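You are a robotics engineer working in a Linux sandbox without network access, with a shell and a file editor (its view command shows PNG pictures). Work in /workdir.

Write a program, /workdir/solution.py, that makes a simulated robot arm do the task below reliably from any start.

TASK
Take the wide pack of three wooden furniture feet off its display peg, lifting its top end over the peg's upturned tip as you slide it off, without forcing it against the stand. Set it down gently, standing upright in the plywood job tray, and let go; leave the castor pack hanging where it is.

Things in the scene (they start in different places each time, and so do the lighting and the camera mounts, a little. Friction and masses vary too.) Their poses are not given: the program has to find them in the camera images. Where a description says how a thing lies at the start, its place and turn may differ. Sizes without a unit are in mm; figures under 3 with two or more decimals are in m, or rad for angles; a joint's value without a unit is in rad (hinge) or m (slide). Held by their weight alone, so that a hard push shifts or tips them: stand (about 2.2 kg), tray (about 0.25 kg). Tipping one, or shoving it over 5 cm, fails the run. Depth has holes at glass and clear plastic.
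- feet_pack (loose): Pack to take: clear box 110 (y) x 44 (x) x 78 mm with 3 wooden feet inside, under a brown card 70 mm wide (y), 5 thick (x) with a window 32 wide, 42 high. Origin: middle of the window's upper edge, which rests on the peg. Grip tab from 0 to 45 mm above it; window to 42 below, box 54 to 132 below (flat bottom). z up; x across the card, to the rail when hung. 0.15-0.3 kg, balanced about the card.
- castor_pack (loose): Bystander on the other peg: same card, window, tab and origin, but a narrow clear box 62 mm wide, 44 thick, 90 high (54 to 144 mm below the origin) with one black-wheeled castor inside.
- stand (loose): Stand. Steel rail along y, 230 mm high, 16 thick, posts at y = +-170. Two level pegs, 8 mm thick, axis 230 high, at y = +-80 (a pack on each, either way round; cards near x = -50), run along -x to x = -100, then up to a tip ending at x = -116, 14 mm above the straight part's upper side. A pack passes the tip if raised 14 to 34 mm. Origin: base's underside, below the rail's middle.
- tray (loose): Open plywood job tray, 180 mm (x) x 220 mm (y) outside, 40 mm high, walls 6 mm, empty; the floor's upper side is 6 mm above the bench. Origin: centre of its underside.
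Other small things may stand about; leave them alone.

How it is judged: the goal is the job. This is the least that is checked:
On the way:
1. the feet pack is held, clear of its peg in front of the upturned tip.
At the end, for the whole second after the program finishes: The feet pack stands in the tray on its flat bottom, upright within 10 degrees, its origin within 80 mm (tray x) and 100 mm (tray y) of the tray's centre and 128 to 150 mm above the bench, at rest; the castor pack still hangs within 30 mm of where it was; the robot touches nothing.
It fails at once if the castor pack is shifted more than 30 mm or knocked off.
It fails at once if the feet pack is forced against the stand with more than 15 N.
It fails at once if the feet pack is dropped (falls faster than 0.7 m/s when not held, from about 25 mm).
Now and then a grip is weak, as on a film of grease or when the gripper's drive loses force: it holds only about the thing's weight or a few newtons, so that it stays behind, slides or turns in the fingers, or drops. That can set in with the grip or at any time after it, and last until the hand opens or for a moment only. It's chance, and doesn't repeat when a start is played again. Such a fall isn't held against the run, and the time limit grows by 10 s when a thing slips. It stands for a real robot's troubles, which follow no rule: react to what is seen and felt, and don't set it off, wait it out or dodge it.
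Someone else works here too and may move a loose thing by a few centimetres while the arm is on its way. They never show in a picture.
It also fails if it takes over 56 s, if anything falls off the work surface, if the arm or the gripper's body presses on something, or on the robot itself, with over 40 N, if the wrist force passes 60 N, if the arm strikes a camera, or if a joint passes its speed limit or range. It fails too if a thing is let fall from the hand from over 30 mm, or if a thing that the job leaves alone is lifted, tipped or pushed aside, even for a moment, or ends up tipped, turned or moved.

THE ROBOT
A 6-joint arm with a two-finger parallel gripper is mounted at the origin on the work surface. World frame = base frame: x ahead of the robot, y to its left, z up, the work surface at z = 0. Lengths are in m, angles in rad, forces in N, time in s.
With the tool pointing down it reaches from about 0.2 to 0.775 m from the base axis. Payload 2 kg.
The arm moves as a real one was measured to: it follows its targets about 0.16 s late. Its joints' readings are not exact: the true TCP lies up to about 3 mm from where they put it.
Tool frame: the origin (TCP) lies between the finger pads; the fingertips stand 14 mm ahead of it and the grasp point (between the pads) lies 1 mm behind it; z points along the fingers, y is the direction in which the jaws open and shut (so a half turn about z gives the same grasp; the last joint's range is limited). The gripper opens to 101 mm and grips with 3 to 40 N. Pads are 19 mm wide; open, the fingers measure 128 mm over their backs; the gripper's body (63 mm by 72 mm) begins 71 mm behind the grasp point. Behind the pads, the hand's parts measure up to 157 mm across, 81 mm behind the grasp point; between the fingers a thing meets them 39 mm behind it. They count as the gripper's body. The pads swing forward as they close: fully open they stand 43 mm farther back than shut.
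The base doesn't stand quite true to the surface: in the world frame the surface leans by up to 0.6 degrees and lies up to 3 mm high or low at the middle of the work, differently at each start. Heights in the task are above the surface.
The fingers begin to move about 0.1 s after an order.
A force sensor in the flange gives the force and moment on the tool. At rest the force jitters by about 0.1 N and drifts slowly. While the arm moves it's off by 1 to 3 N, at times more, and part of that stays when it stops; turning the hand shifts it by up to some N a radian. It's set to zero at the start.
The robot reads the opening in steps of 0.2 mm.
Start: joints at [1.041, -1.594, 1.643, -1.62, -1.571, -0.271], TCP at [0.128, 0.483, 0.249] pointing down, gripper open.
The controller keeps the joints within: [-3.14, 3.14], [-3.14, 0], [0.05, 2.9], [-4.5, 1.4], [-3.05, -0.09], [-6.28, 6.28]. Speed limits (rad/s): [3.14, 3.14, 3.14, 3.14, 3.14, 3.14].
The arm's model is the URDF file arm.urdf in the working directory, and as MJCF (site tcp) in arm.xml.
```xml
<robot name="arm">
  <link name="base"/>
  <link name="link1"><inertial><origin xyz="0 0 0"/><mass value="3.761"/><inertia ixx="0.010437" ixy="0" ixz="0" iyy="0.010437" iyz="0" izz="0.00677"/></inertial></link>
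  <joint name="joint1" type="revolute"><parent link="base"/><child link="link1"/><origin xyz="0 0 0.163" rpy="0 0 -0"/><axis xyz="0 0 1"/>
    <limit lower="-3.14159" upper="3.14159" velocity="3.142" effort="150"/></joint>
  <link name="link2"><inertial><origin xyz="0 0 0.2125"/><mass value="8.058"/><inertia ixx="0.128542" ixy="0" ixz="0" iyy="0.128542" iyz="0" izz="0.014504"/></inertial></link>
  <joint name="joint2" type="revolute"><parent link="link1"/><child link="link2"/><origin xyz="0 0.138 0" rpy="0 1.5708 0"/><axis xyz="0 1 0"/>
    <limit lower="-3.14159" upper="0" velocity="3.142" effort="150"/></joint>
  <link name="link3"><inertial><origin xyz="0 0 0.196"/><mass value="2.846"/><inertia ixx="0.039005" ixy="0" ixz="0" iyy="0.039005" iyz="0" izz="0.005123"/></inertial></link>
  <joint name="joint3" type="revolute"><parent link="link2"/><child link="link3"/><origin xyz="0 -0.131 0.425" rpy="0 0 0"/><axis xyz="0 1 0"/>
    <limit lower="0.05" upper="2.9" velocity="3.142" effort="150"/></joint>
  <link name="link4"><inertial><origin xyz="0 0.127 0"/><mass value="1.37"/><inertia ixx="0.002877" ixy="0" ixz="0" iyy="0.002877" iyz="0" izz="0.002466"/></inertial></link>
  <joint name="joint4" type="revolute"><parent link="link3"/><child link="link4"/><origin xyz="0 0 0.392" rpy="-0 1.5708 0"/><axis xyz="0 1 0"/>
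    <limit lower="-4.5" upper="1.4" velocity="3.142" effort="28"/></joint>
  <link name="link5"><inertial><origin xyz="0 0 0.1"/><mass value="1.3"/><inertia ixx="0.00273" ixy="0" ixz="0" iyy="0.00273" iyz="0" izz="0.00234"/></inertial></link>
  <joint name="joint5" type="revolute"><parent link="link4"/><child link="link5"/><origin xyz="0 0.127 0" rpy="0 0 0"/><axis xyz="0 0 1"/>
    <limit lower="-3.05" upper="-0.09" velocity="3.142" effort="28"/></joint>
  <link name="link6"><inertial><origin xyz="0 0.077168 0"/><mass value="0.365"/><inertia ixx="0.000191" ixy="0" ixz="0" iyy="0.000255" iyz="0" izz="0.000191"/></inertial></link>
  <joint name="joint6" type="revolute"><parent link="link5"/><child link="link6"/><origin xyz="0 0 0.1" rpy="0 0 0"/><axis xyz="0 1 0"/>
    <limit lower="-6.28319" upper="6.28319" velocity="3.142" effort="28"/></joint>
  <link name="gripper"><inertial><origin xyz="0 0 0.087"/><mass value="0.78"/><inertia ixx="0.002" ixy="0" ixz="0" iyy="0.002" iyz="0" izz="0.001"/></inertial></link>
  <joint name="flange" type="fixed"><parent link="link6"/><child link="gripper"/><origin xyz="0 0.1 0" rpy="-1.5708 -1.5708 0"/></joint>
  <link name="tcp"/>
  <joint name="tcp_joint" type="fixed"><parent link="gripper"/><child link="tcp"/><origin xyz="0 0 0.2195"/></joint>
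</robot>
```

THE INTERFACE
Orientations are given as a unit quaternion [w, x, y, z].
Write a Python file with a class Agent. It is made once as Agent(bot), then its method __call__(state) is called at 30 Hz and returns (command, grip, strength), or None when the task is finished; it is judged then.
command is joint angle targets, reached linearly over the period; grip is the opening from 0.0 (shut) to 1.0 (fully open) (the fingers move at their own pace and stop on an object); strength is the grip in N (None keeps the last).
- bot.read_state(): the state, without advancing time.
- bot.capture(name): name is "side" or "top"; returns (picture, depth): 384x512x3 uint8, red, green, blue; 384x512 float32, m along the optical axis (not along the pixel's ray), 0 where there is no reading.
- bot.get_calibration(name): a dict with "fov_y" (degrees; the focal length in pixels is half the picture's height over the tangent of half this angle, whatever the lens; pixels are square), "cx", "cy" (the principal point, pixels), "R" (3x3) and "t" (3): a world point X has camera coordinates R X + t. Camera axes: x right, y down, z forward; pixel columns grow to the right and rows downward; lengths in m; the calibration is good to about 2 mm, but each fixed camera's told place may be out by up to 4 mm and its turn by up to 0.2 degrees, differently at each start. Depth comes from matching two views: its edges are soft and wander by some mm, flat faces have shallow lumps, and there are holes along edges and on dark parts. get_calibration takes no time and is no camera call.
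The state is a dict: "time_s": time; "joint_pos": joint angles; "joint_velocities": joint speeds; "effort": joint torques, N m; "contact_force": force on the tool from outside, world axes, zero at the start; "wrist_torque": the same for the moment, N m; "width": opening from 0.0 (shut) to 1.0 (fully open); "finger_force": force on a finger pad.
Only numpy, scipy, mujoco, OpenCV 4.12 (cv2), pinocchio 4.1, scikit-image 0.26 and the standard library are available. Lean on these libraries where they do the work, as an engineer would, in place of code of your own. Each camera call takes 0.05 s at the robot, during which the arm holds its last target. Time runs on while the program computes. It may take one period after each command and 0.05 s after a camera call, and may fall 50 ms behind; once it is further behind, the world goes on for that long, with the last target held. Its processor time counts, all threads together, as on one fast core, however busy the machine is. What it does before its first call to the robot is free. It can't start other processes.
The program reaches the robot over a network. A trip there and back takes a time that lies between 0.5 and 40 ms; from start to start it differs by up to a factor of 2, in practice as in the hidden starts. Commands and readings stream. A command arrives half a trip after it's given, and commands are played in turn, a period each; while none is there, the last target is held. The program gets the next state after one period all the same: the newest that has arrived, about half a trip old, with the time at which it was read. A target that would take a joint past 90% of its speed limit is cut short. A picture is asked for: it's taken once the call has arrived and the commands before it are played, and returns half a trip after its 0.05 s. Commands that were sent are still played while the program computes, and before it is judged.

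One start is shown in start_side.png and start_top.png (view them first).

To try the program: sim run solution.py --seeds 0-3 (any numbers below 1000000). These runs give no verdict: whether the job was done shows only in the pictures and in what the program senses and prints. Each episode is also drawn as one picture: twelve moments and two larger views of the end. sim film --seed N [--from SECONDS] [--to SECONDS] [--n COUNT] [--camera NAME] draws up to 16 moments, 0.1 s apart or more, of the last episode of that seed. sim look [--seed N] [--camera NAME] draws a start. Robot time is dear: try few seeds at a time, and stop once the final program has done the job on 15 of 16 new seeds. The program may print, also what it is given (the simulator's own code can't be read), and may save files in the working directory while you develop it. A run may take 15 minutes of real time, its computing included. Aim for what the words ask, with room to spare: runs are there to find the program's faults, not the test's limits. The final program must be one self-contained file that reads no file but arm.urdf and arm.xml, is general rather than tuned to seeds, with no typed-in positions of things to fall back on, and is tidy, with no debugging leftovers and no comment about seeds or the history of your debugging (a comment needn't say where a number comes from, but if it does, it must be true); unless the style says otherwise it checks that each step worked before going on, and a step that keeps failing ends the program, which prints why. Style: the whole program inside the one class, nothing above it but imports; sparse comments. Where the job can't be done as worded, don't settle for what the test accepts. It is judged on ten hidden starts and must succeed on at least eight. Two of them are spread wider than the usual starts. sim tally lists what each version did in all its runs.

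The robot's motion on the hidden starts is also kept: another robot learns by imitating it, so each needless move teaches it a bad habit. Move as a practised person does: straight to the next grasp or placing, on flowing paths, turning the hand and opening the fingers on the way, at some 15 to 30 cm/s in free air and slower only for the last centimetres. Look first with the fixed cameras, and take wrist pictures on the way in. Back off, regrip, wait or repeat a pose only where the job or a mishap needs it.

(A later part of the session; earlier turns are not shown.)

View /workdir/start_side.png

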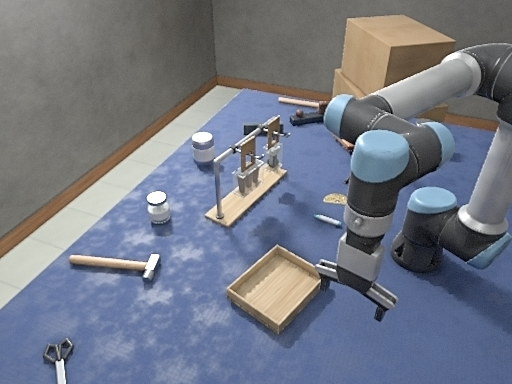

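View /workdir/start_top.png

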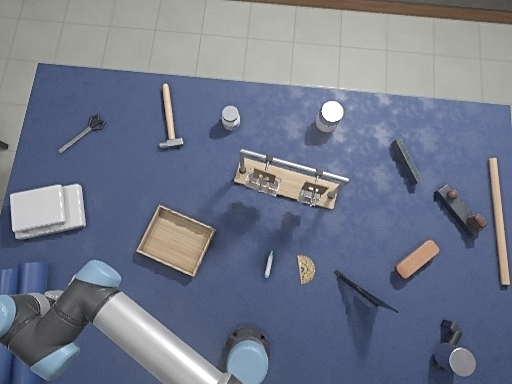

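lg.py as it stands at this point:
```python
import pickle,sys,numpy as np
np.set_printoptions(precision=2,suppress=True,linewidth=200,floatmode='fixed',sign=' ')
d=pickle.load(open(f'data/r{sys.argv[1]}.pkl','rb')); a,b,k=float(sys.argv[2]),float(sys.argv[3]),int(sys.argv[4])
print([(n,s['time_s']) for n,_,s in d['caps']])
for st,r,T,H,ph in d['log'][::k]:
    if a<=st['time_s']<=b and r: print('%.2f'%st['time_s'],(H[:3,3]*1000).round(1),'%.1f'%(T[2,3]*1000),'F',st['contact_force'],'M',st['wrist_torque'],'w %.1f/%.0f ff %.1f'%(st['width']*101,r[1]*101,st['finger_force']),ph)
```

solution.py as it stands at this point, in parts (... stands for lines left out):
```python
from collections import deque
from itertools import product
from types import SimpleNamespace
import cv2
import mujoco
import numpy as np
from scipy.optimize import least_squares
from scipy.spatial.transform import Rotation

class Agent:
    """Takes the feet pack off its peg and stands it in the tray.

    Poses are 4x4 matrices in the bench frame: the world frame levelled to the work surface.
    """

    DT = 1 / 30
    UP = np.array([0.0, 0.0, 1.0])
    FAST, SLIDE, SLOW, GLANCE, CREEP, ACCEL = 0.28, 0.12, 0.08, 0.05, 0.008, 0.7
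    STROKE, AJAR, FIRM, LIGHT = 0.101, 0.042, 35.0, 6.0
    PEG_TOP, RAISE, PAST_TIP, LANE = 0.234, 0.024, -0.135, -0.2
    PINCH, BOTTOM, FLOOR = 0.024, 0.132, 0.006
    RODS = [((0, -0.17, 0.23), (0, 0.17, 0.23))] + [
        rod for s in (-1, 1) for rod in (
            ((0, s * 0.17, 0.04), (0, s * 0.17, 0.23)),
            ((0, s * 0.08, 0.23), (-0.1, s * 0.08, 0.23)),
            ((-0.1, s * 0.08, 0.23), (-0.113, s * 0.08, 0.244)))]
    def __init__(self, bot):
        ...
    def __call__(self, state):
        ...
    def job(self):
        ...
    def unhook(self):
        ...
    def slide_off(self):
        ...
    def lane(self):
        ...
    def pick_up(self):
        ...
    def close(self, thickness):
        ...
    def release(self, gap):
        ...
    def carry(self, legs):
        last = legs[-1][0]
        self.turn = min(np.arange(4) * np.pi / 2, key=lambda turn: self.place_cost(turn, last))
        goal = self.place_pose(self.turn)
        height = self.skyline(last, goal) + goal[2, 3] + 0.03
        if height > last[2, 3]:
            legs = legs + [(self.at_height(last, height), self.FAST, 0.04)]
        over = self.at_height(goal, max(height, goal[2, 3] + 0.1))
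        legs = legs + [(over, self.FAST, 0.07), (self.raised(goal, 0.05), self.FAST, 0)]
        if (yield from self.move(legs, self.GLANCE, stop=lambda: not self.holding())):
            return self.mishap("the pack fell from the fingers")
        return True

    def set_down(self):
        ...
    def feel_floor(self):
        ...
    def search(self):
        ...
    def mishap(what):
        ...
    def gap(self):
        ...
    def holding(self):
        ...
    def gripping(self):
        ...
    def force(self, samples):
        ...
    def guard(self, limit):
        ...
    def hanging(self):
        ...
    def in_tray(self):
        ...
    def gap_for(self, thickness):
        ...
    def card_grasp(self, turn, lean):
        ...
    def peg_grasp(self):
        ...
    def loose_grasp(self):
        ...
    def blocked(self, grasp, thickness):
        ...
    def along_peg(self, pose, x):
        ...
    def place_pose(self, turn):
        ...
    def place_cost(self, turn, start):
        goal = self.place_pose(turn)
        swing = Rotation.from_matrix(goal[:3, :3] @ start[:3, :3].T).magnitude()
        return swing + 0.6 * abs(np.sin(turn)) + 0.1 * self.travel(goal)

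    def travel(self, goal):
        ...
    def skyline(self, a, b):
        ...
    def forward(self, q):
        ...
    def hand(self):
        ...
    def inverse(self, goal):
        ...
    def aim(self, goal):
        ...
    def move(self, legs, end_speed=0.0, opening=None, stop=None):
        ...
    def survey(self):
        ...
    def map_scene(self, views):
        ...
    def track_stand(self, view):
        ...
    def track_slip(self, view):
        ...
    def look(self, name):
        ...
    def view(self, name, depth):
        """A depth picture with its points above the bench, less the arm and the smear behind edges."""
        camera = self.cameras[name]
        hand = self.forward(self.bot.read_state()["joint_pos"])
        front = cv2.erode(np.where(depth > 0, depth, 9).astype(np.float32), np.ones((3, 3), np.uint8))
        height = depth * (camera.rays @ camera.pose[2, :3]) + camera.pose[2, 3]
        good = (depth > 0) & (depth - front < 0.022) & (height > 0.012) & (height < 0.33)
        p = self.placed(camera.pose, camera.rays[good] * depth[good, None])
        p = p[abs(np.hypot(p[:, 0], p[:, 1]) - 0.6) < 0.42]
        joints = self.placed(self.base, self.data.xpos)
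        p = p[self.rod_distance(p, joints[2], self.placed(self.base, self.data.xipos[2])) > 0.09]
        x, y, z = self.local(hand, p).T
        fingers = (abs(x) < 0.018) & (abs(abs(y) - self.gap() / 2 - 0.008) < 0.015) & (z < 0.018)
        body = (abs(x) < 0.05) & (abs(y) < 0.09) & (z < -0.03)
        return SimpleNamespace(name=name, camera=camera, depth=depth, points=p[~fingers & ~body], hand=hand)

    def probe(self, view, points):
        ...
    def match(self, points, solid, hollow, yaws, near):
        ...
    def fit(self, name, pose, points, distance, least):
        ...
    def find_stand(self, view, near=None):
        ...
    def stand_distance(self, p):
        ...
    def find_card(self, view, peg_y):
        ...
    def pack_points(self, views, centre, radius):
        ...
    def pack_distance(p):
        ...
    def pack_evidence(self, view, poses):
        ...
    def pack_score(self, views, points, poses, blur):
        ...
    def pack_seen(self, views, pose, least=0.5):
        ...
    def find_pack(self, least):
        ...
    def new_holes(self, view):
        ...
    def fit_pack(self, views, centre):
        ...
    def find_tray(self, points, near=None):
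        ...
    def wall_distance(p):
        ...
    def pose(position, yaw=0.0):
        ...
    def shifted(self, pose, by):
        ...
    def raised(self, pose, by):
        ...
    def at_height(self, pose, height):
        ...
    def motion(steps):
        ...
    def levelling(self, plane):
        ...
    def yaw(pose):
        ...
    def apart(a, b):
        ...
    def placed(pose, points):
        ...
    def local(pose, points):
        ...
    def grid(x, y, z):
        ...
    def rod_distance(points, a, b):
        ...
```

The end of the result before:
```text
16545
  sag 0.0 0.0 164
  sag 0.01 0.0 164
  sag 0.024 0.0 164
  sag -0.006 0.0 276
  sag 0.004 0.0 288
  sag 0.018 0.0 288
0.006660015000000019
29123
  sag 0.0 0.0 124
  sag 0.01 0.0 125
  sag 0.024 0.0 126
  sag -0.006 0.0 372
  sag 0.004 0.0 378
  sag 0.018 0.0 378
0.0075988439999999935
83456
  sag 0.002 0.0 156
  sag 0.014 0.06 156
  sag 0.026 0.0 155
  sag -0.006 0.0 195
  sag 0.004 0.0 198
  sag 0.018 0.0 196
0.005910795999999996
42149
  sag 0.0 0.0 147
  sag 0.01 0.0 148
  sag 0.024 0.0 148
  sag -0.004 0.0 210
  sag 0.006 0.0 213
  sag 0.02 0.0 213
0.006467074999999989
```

```bash
cd /workdir; cat > edlib.py <<'E'
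s=open('solution.py').read()
def between(a,b,new):
    global s
    i=s.index(a); j=s.index(b,i); s=s[:i]+new+s[j:]; open('solution.py','w').write(s)
def rep(a,b):
    global s
    assert s.count(a)==1,a
    s=s.replace(a,b); open('solution.py','w').write(s)
E
python - <<'E'
from edlib import *
rep('''        hand = self.forward(self.bot.read_state()["joint_pos"])
''','''        now = self.bot.read_state()
        hand = self.forward(now["joint_pos"] - self.EXPOSURE * now["joint_velocities"])
''')
rep("    DT = 1 / 30","    DT, EXPOSURE = 1 / 30, 0.05")
rep("self.raised(goal, 0.05)","self.raised(goal, 0.04)")
rep("0.6 * abs(np.sin(turn))","1.5 * abs(np.sin(turn))")
E
cat >> hook.py <<'E'
    def track_slip(s, v):
        r=super().track_slip(v)
        if r: print('sag %.3f at %.2f'%(r,s.state['time_s']))
        return r
    def mishap(s, w): print('Mishap %.2f'%s.state['time_s'], w)
    def release(s, g):
        if hasattr(s,'turn'): print('release %.2f dz %.4f'%(s.state['time_s'],(s.hand()-s.place_pose(s.turn))[2,3]))
        yield from super().release(g)
    def find_pack(s, l):
        r=super().find_pack(l); print('find',r,s.pack[:3,2:].T.round(3).tolist()); return r
E
cat solution.py hook.py > dev.py; sim run dev.py --seeds 4-9
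```

```text
seed 4: ran (12.58 s, 0.11 s of it while the program computed)
  peaks (forces smoothed over 0.04 s; joint_speed as a share of its limit): {'wrist_N': 4.85, 'joint_speed': 0.27}
  printed:
    release 10.31 dz 0.0002
    log 03550 t 11.2083
seed 5: ran (11.25 s, 0.1 s of it while the program computed)
  peaks (forces smoothed over 0.04 s; joint_speed as a share of its limit): {'wrist_N': 4.64, 'joint_speed': 0.24}
  printed:
    release 8.96 dz 0.0005
    log 74966 t 9.8583
seed 6: ran (11.37 s, 0.11 s of it while the program computed)
  peaks (forces smoothed over 0.04 s; joint_speed as a share of its limit): {'wrist_N': 5.25, 'joint_speed': 0.27}
  printed:
    release 9.08 dz 0.0016
    log 45106 t 9.9833
seed 7: ran (12.58 s, 0.1 s of it while the program computed)
  peaks (forces smoothed over 0.04 s; joint_speed as a share of its limit): {'wrist_N': 6.75, 'joint_speed': 0.27}
  printed:
    release 10.30 dz -0.0001
    log 45998 t 11.2
seed 8: ran (11.52 s, 0.09 s of it while the program computed)
  peaks (forces smoothed over 0.04 s; joint_speed as a share of its limit): {'wrist_N': 5.7, 'joint_speed': 0.29}; upsets: ['tray was moved 16 mm at 8.4 s']
  printed:
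    release 9.25 dz 0.0007
    log 06614 t 10.15
seed 9: ran (12.28 s, 0.1 s of it while the program computed)
  peaks (forces smoothed over 0.04 s; joint_speed as a share of its limit): {'wrist_N': 9.96, 'joint_speed': 0.3}; upsets: ['tray was moved 22 mm at 9.0 s']
  printed:
    Mishap 4.71 the pack slipped or caught on the peg
    release 9.99 dz 0.0003
    log 90557 t 10.8917
seed 4 drawn, picture: /workdir/pics/film_18_4.png
seed 5 drawn, picture: /workdir/pics/film_18_5.png
seed 6 drawn, picture: /workdir/pics/film_18_6.png
seed 7 drawn, picture: /workdir/pics/film_18_7.png
seed 8 drawn, picture: /workdir/pics/film_18_8.png
seed 9 drawn, picture: /workdir/pics/film_18_9.png
6 run
```

```bash
cd /workdir; python lg.py 90557 3.6 6.2 1; python lg.py 45998 9.3 10.7 1
```

View /workdir/pics/film_18_9.png

```text
[('top', 0.0667), ('side', 0.1417), ('side', 3.025), ('side', 4.3417), ('side', 5.0917), ('side', 6.4417), ('side', 8.925), ('side', 10.975)]
3.62 [ 523.80   50.40  264.80] 258.0 F [ 0.02  1.65 -0.31] M [-0.01 -0.00 -0.02] w 42.0/0 ff 0.0 unhook/close
3.66 [ 523.70   50.40  262.90] 258.0 F [ 0.20  1.54 -0.54] M [-0.00 -0.01 -0.01] w 42.0/0 ff 0.0 unhook/close
3.69 [ 523.70   50.40  261.30] 258.0 F [-0.18  0.87 -0.77] M [ 0.00 -0.01 -0.01] w 42.0/0 ff 0.0 unhook/close
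3.73 [ 523.70   50.40  260.20] 258.0 F [-0.30  0.82 -0.74] M [ 0.02 -0.01 -0.02] w 41.6/0 ff 0.0 unhook/close
3.76 [ 523.70   50.40  259.50] 258.0 F [-0.06  0.80 -0.69] M [ 0.00 -0.02 -0.00] w 38.0/0 ff 0.0 unhook/close
3.79 [ 523.70   50.40  259.00] 258.0 F [ 0.11  0.66 -0.86] M [ 0.00 -0.01 -0.01] w 33.7/0 ff 0.0 unhook/close
3.83 [ 523.70   50.40  258.60] 258.0 F [ 0.28  0.99 -1.09] M [ 0.02 -0.02 -0.01] w 29.5/0 ff 0.0 unhook/close
3.86 [ 523.70   50.40  258.40] 258.0 F [ 0.31  0.52 -0.57] M [ 0.00 -0.01 -0.01] w 25.3/0 ff 0.0 unhook/close
3.89 [ 523.70   50.40  258.30] 258.0 F [ 0.27  0.76 -0.85] M [ 0.00  0.00 -0.00] w 21.1/0 ff 0.0 unhook/close
3.92 [ 523.80   50.40  258.20] 258.0 F [ 0.26  0.85 -0.63] M [ 0.00 -0.01 -0.01] w 16.9/0 ff 0.0 unhook/close
3.96 [ 523.70   50.40  258.10] 258.0 F [-0.42  0.87 -0.05] M [ 0.01  0.19  0.00] w 12.7/0 ff 0.2 unhook/close
3.99 [ 523.70   50.40  258.10] 258.0 F [-0.17  1.05 -0.07] M [ 0.03  0.19 -0.00] w 8.4/0 ff 0.3 unhook/close
4.03 [ 523.70   50.40  258.10] 258.0 F [-4.21  0.45  4.79] M [-0.50  1.71  0.02] w 4.6/0 ff 14.7 unhook/close
4.06 [ 523.90   50.40  258.20] 258.4 F [ 3.03  2.07  1.16] M [ 0.17 -1.08  0.00] w 3.9/0 ff 30.2 unhook/slide_off/move
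4.09 [ 523.90   50.30  258.20] 259.6 F [-0.76 -0.11  2.14] M [-0.38  0.41 -0.02] w 3.9/0 ff 30.3 unhook/slide_off/move
4.12 [ 523.80   50.30  258.20] 261.5 F [-0.55  0.89  1.93] M [-0.17  0.30 -0.01] w 3.9/0 ff 30.3 unhook/slide_off/move
4.16 [ 523.80   50.30  258.20] 264.1 F [-0.52  0.58  1.54] M [-0.21  0.26 -0.02] w 3.9/0 ff 30.2 unhook/slide_off/move
4.19 [ 523.70   50.30  258.40] 266.8 F [-0.14  1.10 -0.62] M [-0.21  0.13 -0.01] w 3.9/0 ff 29.9 unhook/slide_off/move
4.22 [ 523.70   50.30  258.70] 269.4 F [ 0.66  1.35 -2.60] M [ 0.02 -0.19 -0.01] w 3.9/0 ff 30.4 unhook/slide_off/move
4.26 [ 523.60   50.40  259.50] 269.0 F [ 0.16  1.14 -2.27] M [-0.02  0.03 -0.02] w 4.6/0 ff 12.5 unhook/slide_off/move
4.38 [ 523.70   50.40  265.20] 268.1 F [-0.49  1.60 -0.86] M [-0.02  0.09 -0.03] w 4.6/0 ff 9.2 unhook/slide_off/move
4.41 [ 523.80   50.40  266.50] 267.2 F [-0.77  1.74 -0.84] M [-0.03  0.05 -0.03] w 4.6/0 ff 8.7 unhook/slide_off/move
4.44 [ 523.80   50.40  267.50] 266.2 F [-0.26  1.52 -1.21] M [-0.02  0.09 -0.02] w 4.6/0 ff 8.4 unhook/slide_off/move
4.47 [ 523.80   50.40  268.00] 265.2 F [-0.57  1.55 -1.11] M [-0.03  0.09 -0.02] w 4.6/0 ff 8.2 unhook/slide_off/move
4.51 [ 523.80   50.30  268.10] 264.2 F [-0.52  1.37 -0.97] M [-0.02  0.07 -0.03] w 4.6/0 ff 8.2 unhook/slide_off/move
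4.54 [ 523.80   50.30  267.90] 263.3 F [-0.53  1.30  0.54] M [ 0.01  0.12 -0.02] w 4.6/0 ff 8.5 unhook/slide_off/move
4.58 [ 523.80   50.40  267.40] 262.3 F [-0.39  1.79  0.73] M [ 0.01  0.11 -0.01] w 4.6/0 ff 8.6 unhook/slide_off/move
4.61 [ 523.80   50.40  266.80] 261.3 F [-0.43  1.32  0.95] M [ 0.04  0.09 -0.01] w 4.6/0 ff 8.8 unhook/slide_off/move
4.64 [ 523.80   50.30  266.10] 260.4 F [-0.12  1.31  0.79] M [ 0.04  0.08 -0.01] w 4.6/0 ff 9.1 unhook/slide_off/move
4.67 [ 523.80   50.40  265.20] 260.0 F [-0.14  0.94  0.82] M [ 0.03  0.07 -0.00] w 4.6/0 ff 9.4 unhook/slide_off/move
4.71 [ 523.80   50.40  264.40] 260.0 F [ 0.03  0.95  0.94] M [ 0.03  0.05 -0.01] w 4.6/42 ff 9.5 unhook/release/release
4.74 [ 523.80   50.40  263.50] 260.0 F [ 0.11  0.74  0.80] M [ 0.04  0.05 -0.02] w 4.6/42 ff 9.5 unhook/release/release
4.78 [ 523.80   50.40  262.60] 260.0 F [ 0.15  1.09  0.80] M [ 0.02  0.02 -0.03] w 4.6/42 ff 9.5 unhook/release/release
4.81 [ 523.80   50.40  261.80] 260.0 F [ 0.12  1.48  0.60] M [ 0.03 -0.02 -0.02] w 4.6/42 ff 9.5 unhook/release/release
4.84 [ 523.80   50.40  261.30] 260.0 F [ 0.22  1.46 -0.11] M [ 0.02 -0.02 -0.01] w 5.1/42 ff 0.2 unhook/release/release
4.88 [ 523.70   50.40  260.80] 260.0 F [ 0.15  1.11 -0.04] M [ 0.00 -0.00 -0.00] w 8.6/42 ff 0.0 unhook/release/release
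4.91 [ 523.70   50.40  260.50] 260.0 F [ 0.20  1.66  0.09] M [-0.01  0.00 -0.02] w 12.8/42 ff 0.0 unhook/release/release
4.94 [ 523.70   50.40  260.30] 260.0 F [-0.06  1.43  0.23] M [-0.01 -0.01 -0.01] w 17.1/42 ff 0.0 unhook/release/release
4.97 [ 523.70   50.40  260.20] 260.0 F [-0.13  1.22  0.01] M [-0.00 -0.00 -0.02] w 21.5/42 ff 0.0 unhook/release/release
5.01 [ 523.70   50.40  260.20] 260.0 F [-0.17  1.29  0.29] M [-0.01 -0.01 -0.03] w 25.7/42 ff 0.0 unhook/move
5.12 [ 523.80   50.40  260.00] 259.9 F [-0.05  1.30  0.10] M [ 0.00  0.01 -0.02] w 40.5/42 ff 0.0 unhook/move
5.16 [ 523.80   50.40  260.00] 259.6 F [-0.08  1.17 -0.02] M [-0.01  0.01 -0.01] w 41.8/42 ff 0.0 unhook/move
5.19 [ 523.80   50.40  260.00] 259.1 F [-0.23  1.21  0.13] M [-0.02  0.03 -0.01] w 42.0/42 ff 0.0 unhook/move
5.22 [ 523.90   50.50  260.00] 258.3 F [-0.16  1.38  0.00] M [-0.01  0.03 -0.02] w 42.0/42 ff 0.0 unhook/move
5.26 [ 524.30   50.50  260.00] 258.0 F [-0.60  1.09  0.04] M [-0.01  0.05 -0.01] w 42.0/42 ff 0.0 unhook/move
5.29 [ 525.10   50.60  259.90] 258.0 F [-0.33  0.97  0.09] M [-0.01  0.02 -0.02] w 42.0/0 ff 0.0 unhook/close
5.33 [ 525.90   50.70  259.70] 258.0 F [ 0.11  0.78  0.07] M [ 0.01 -0.00 -0.01] w 42.0/0 ff 0.0 unhook/close
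5.36 [ 526.70   50.80  259.30] 258.0 F [ 0.56  1.10 -0.19] M [ 0.01 -0.03 -0.01] w 42.0/0 ff 0.0 unhook/close
5.39 [ 527.30   50.80  258.90] 258.0 F [ 0.70  1.08 -0.47] M [ 0.01 -0.04 -0.01] w 42.0/0 ff 0.0 unhook/close
5.42 [ 527.80   50.90  258.60] 258.0 F [ 0.63  1.04 -0.56] M [ 0.01 -0.04 -0.00] w 41.6/0 ff 0.0 unhook/close
5.46 [ 528.10   50.90  258.40] 258.0 F [ 0.58  0.61 -0.49] M [-0.00 -0.02 -0.00] w 38.0/0 ff 0.0 unhook/close
5.49 [ 528.30   51.00  258.30] 258.0 F [-0.13  0.86 -0.67] M [ 0.01 -0.02 -0.01] w 33.7/0 ff 0.0 unhook/close
5.53 [ 528.50   51.00  258.10] 258.0 F [-0.06  0.72 -0.42] M [ 0.01 -0.02 -0.01] w 29.5/0 ff 0.0 unhook/close
5.56 [ 528.60   51.00  258.10] 258.0 F [ 0.04  0.81 -0.70] M [ 0.00 -0.00 -0.01] w 25.3/0 ff 0.0 unhook/close
5.59 [ 528.60   51.00  258.00] 258.0 F [-0.08  0.62 -0.50] M [ 0.00 -0.01 -0.01] w 21.1/0 ff 0.0 unhook/close
5.62 [ 528.70   51.00  258.00] 258.0 F [-0.16  0.78 -0.06] M [-0.01 -0.01 -0.00] w 16.9/0 ff 0.0 unhook/close
5.66 [ 528.70   51.00  258.00] 258.0 F [-1.03  0.81  0.13] M [-0.02  0.19 -0.01] w 12.7/0 ff 0.2 unhook/close
5.69 [ 528.70   51.00  258.00] 258.0 F [-0.86  0.86  0.16] M [-0.02  0.21 -0.02] w 8.4/0 ff 0.3 unhook/close
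5.72 [ 528.70   51.00  258.00] 258.0 F [-4.49  0.01  5.00] M [-0.26  1.86 -0.01] w 4.6/0 ff 15.7 unhook/close
5.76 [ 528.90   51.00  258.20] 258.4 F [ 3.33  1.49  1.11] M [ 0.12 -1.20  0.00] w 3.9/0 ff 30.4 unhook/slide_off/move
5.79 [ 528.90   51.00  258.20] 259.6 F [-1.46  0.55  1.94] M [-0.16  0.63 -0.02] w 3.9/0 ff 30.4 unhook/slide_off/move
5.83 [ 528.80   51.00  258.20] 261.5 F [-0.74  0.82  2.03] M [-0.05  0.28 -0.02] w 3.9/0 ff 30.3 unhook/slide_off/move
5.86 [ 528.80   51.00  258.20] 264.1 F [-0.91  0.76  1.52] M [-0.07  0.26 -0.02] w 3.9/0 ff 30.3 unhook/slide_off/move
5.89 [ 528.70   51.00  258.30] 266.8 F [-0.62  0.37 -0.71] M [-0.09  0.15 -0.02] w 3.9/0 ff 30.0 unhook/slide_off/move
5.92 [ 528.70   51.00  258.70] 269.4 F [-0.18  0.91 -2.58] M [ 0.01 -0.00 -0.01] w 3.9/0 ff 29.8 unhook/slide_off/move
5.96 [ 528.60   51.00  259.40] 272.1 F [-0.24  1.14 -3.07] M [ 0.03 -0.00 -0.02] w 3.9/0 ff 29.8 unhook/slide_off/move
5.99 [ 528.60   51.10  260.70] 274.7 F [ 0.14  1.63 -2.60] M [ 0.01 -0.00 -0.02] w 3.9/0 ff 29.8 unhook/slide_off/move
6.03 [ 528.60   51.00  262.40] 277.3 F [ 0.57  1.63 -2.54] M [ 0.01 -0.01 -0.01] w 3.9/0 ff 29.8 unhook/slide_off/move
6.06 [ 528.60   51.10  264.50] 279.3 F [ 0.17  1.11 -2.54] M [ 0.01 -0.01 -0.03] w 3.9/0 ff 29.8 unhook/slide_off/move
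6.09 [ 528.60   51.00  266.70] 280.8 F [ 0.76  1.27 -1.89] M [ 0.03 -0.01 -0.01] w 3.9/0 ff 29.8 unhook/slide_off/move
6.12 [ 528.60   51.00  269.10] 281.7 F [ 0.46  0.82 -2.04] M [ 0.01 -0.05 -0.01] w 3.9/0 ff 29.8 unhook/slide_off/move
6.16 [ 528.30   50.90  271.50] 282.0 F [ 0.63  0.99 -2.69] M [ 0.02 -0.08 -0.01] w 3.9/0 ff 29.8 unhook/slide_off/move
6.19 [ 527.70   50.90  273.80] 282.0 F [ 0.61  1.76 -2.36] M [ 0.03 -0.09 -0.00] w 3.9/0 ff 29.8 unhook/slide_off/move
[('top', 0.0667), ('side', 0.1333), ('side', 3.975), ('side', 5.6917), ('side', 9.2), ('side', 11.275)]
9.30 [ 340.00  399.90  204.70] 189.2 F [-2.13  1.26 -2.00] M [ 0.01  0.08 -0.00] w 3.9/0 ff 29.8 set_down/move
9.33 [ 340.00  400.20  203.00] 185.6 F [-1.73  1.06 -2.06] M [ 0.02  0.06 -0.00] w 3.9/0 ff 29.8 set_down/move
9.37 [ 340.10  400.50  201.10] 182.2 F [-1.82  1.01 -1.56] M [ 0.02  0.05 -0.01] w 3.9/0 ff 29.8 set_down/move
9.40 [ 340.20  400.70  198.70] 179.0 F [-1.96  1.60 -1.38] M [ 0.02  0.05 -0.01] w 3.9/0 ff 29.8 set_down/move
9.43 [ 340.30  400.80  195.80] 176.0 F [-2.48  1.44 -1.79] M [ 0.03  0.05 -0.01] w 3.9/0 ff 29.8 set_down/move
9.47 [ 340.30  401.00  192.70] 173.3 F [-2.02  1.14 -2.09] M [ 0.02  0.06 -0.02] w 3.9/0 ff 29.9 set_down/move
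9.50 [ 340.40  401.00  189.40] 170.5 F [-2.13  1.20 -1.63] M [ 0.04  0.06 -0.02] w 3.9/0 ff 29.9 set_down/move
9.53 [ 340.40  401.10  186.20] 168.2 F [-1.61  2.15 -2.21] M [ 0.02  0.05 -0.00] w 3.9/0 ff 29.9 set_down/move
9.57 [ 340.40  401.10  183.00] 166.7 F [-1.76  2.02 -2.24] M [ 0.03  0.06 -0.01] w 3.9/0 ff 29.9 set_down/move
9.60 [ 340.40  401.20  179.90] 166.0 F [-1.89  2.42 -1.48] M [ 0.04  0.06 -0.02] w 3.9/0 ff 29.9 set_down/move
9.63 [ 340.40  401.20  176.90] 165.7 F [-1.81  1.55 -1.80] M [ 0.01  0.05 -0.02] w 3.9/0 ff 29.9 set_down/move
9.67 [ 340.40  401.20  174.20] 165.5 F [-2.46  0.77 -0.85] M [-0.13  0.25  0.00] w 5.0/0 ff 4.2 set_down/move
9.70 [ 340.30  401.20  171.80] 165.2 F [-1.36  1.39 -2.25] M [ 0.07 -0.06 -0.00] w 4.6/0 ff 9.0 set_down/move
9.73 [ 340.30  401.20  169.90] 164.9 F [-2.14  1.02 -3.00] M [ 0.01  0.05 -0.00] w 4.6/0 ff 9.0 set_down/move
9.77 [ 340.30  401.10  168.50] 164.7 F [-1.88  1.25 -2.41] M [-0.02  0.10 -0.02] w 4.6/0 ff 9.1 set_down/move
9.80 [ 340.30  401.20  167.40] 164.4 F [-1.68  1.28 -2.39] M [ 0.04 -0.00  0.00] w 4.6/0 ff 9.1 set_down/move
9.83 [ 340.40  401.20  166.70] 164.1 F [-1.88  1.31 -2.39] M [ 0.00  0.06 -0.00] w 4.6/0 ff 9.1 set_down/move
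9.87 [ 340.40  401.20  166.00] 163.9 F [-1.50  1.44 -2.08] M [ 0.00  0.06 -0.01] w 4.6/0 ff 9.1 set_down/move
9.90 [ 340.40  401.20  165.50] 163.6 F [-1.44  1.21 -2.08] M [ 0.01  0.05 -0.00] w 4.6/0 ff 9.1 set_down/move
9.93 [ 340.40  401.20  165.10] 163.3 F [-1.49  0.93 -2.04] M [ 0.01  0.05  0.00] w 4.6/0 ff 9.1 set_down/move
9.97 [ 340.40  401.20  164.70] 163.1 F [-1.44  1.31 -1.57] M [ 0.02  0.06 -0.02] w 4.6/0 ff 9.1 set_down/move
10.00 [ 340.40  401.20  164.40] 162.8 F [-1.67  1.68 -1.88] M [ 0.02  0.07 -0.00] w 4.6/0 ff 9.1 set_down/move
10.03 [ 340.40  401.20  164.10] 162.5 F [-1.68  1.34 -1.85] M [ 0.02  0.05 -0.02] w 4.6/0 ff 9.1 set_down/move
10.07 [ 340.40  401.20  163.80] 162.3 F [-1.47  1.37 -1.76] M [ 0.02  0.05 -0.01] w 4.6/0 ff 9.1 set_down/move
10.10 [ 340.40  401.20  163.50] 162.0 F [-1.81  1.61 -1.79] M [ 0.02  0.06 -0.02] w 4.6/0 ff 9.1 set_down/move
10.13 [ 340.40  401.20  163.20] 161.7 F [-1.63  1.78 -2.07] M [ 0.02  0.05 -0.02] w 4.6/0 ff 9.1 set_down/move
10.17 [ 340.40  401.20  162.90] 161.5 F [-1.53  1.29 -2.12] M [ 0.01  0.05 -0.01] w 4.6/0 ff 9.1 set_down/move
10.20 [ 340.40  401.20  162.70] 161.2 F [-1.99  1.34 -2.30] M [ 0.01  0.05 -0.01] w 4.6/0 ff 9.1 set_down/move
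10.23 [ 340.40  401.20  162.40] 160.9 F [-1.69  1.75 -2.34] M [ 0.02  0.05 -0.02] w 4.6/0 ff 9.1 set_down/move
10.27 [ 340.40  401.20  162.10] 160.7 F [-1.61  1.64 -2.21] M [ 0.02  0.06 -0.01] w 4.6/0 ff 9.1 set_down/move
10.30 [ 340.40  401.20  161.90] 161.9 F [-1.57  0.97  2.02] M [-0.09 -0.04 -0.02] w 4.8/42 ff 9.5 set_down/release/release
10.33 [ 340.50  401.30  161.80] 161.9 F [-2.53  0.60  5.03] M [-0.29  0.34 -0.00] w 4.8/42 ff 9.2 set_down/release/release
10.37 [ 340.60  401.30  161.80] 161.9 F [-3.04 -0.22  8.22] M [-0.46  0.52  0.00] w 4.8/42 ff 9.0 set_down/release/release
10.40 [ 340.70  401.30  161.80] 161.9 F [-2.99 -0.29  6.72] M [-0.44  0.50 -0.00] w 4.8/42 ff 8.7 set_down/release/release
10.43 [ 340.60  401.30  161.80] 161.9 F [-1.88  1.25  0.05] M [ 0.01  0.10 -0.01] w 5.1/42 ff 0.2 set_down/release/release
10.47 [ 340.50  401.30  161.70] 161.9 F [-1.86  1.50  0.17] M [ 0.02  0.05 -0.01] w 8.8/42 ff 0.0 set_down/release/release
10.50 [ 340.40  401.20  161.70] 161.9 F [-1.83  1.54  0.13] M [ 0.02  0.06 -0.01] w 12.8/42 ff 0.0 set_down/release/release
10.53 [ 340.40  401.20  161.70] 161.9 F [-1.88  1.69  0.39] M [ 0.01  0.05 -0.02] w 17.2/42 ff 0.0 set_down/release/release
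10.57 [ 340.40  401.20  161.80] 161.9 F [-1.65  1.74  0.21] M [ 0.02  0.05 -0.01] w 21.5/42 ff 0.0 set_down/release/release
10.60 [ 340.40  401.20  161.80] 162.7 F [-1.73  1.54  0.09] M [ 0.01  0.06 -0.01] w 25.7/42 ff 0.0 set_down/move
10.63 [ 340.40  401.20  161.80] 163.5 F [-1.94  1.33  0.33] M [ 0.02  0.05 -0.01] w 29.9/42 ff 0.0 set_down/move
10.67 [ 340.40  401.20  161.90] 165.5 F [-1.54  1.65  0.22] M [ 0.02  0.05 -0.00] w 34.1/42 ff 0.0 set_down/move
10.70 [ 340.40  401.20  161.90] 168.3 F [-1.84  1.60 -0.13] M [ 0.00  0.06 -0.00] w 38.3/42 ff 0.0 set_down/move
```

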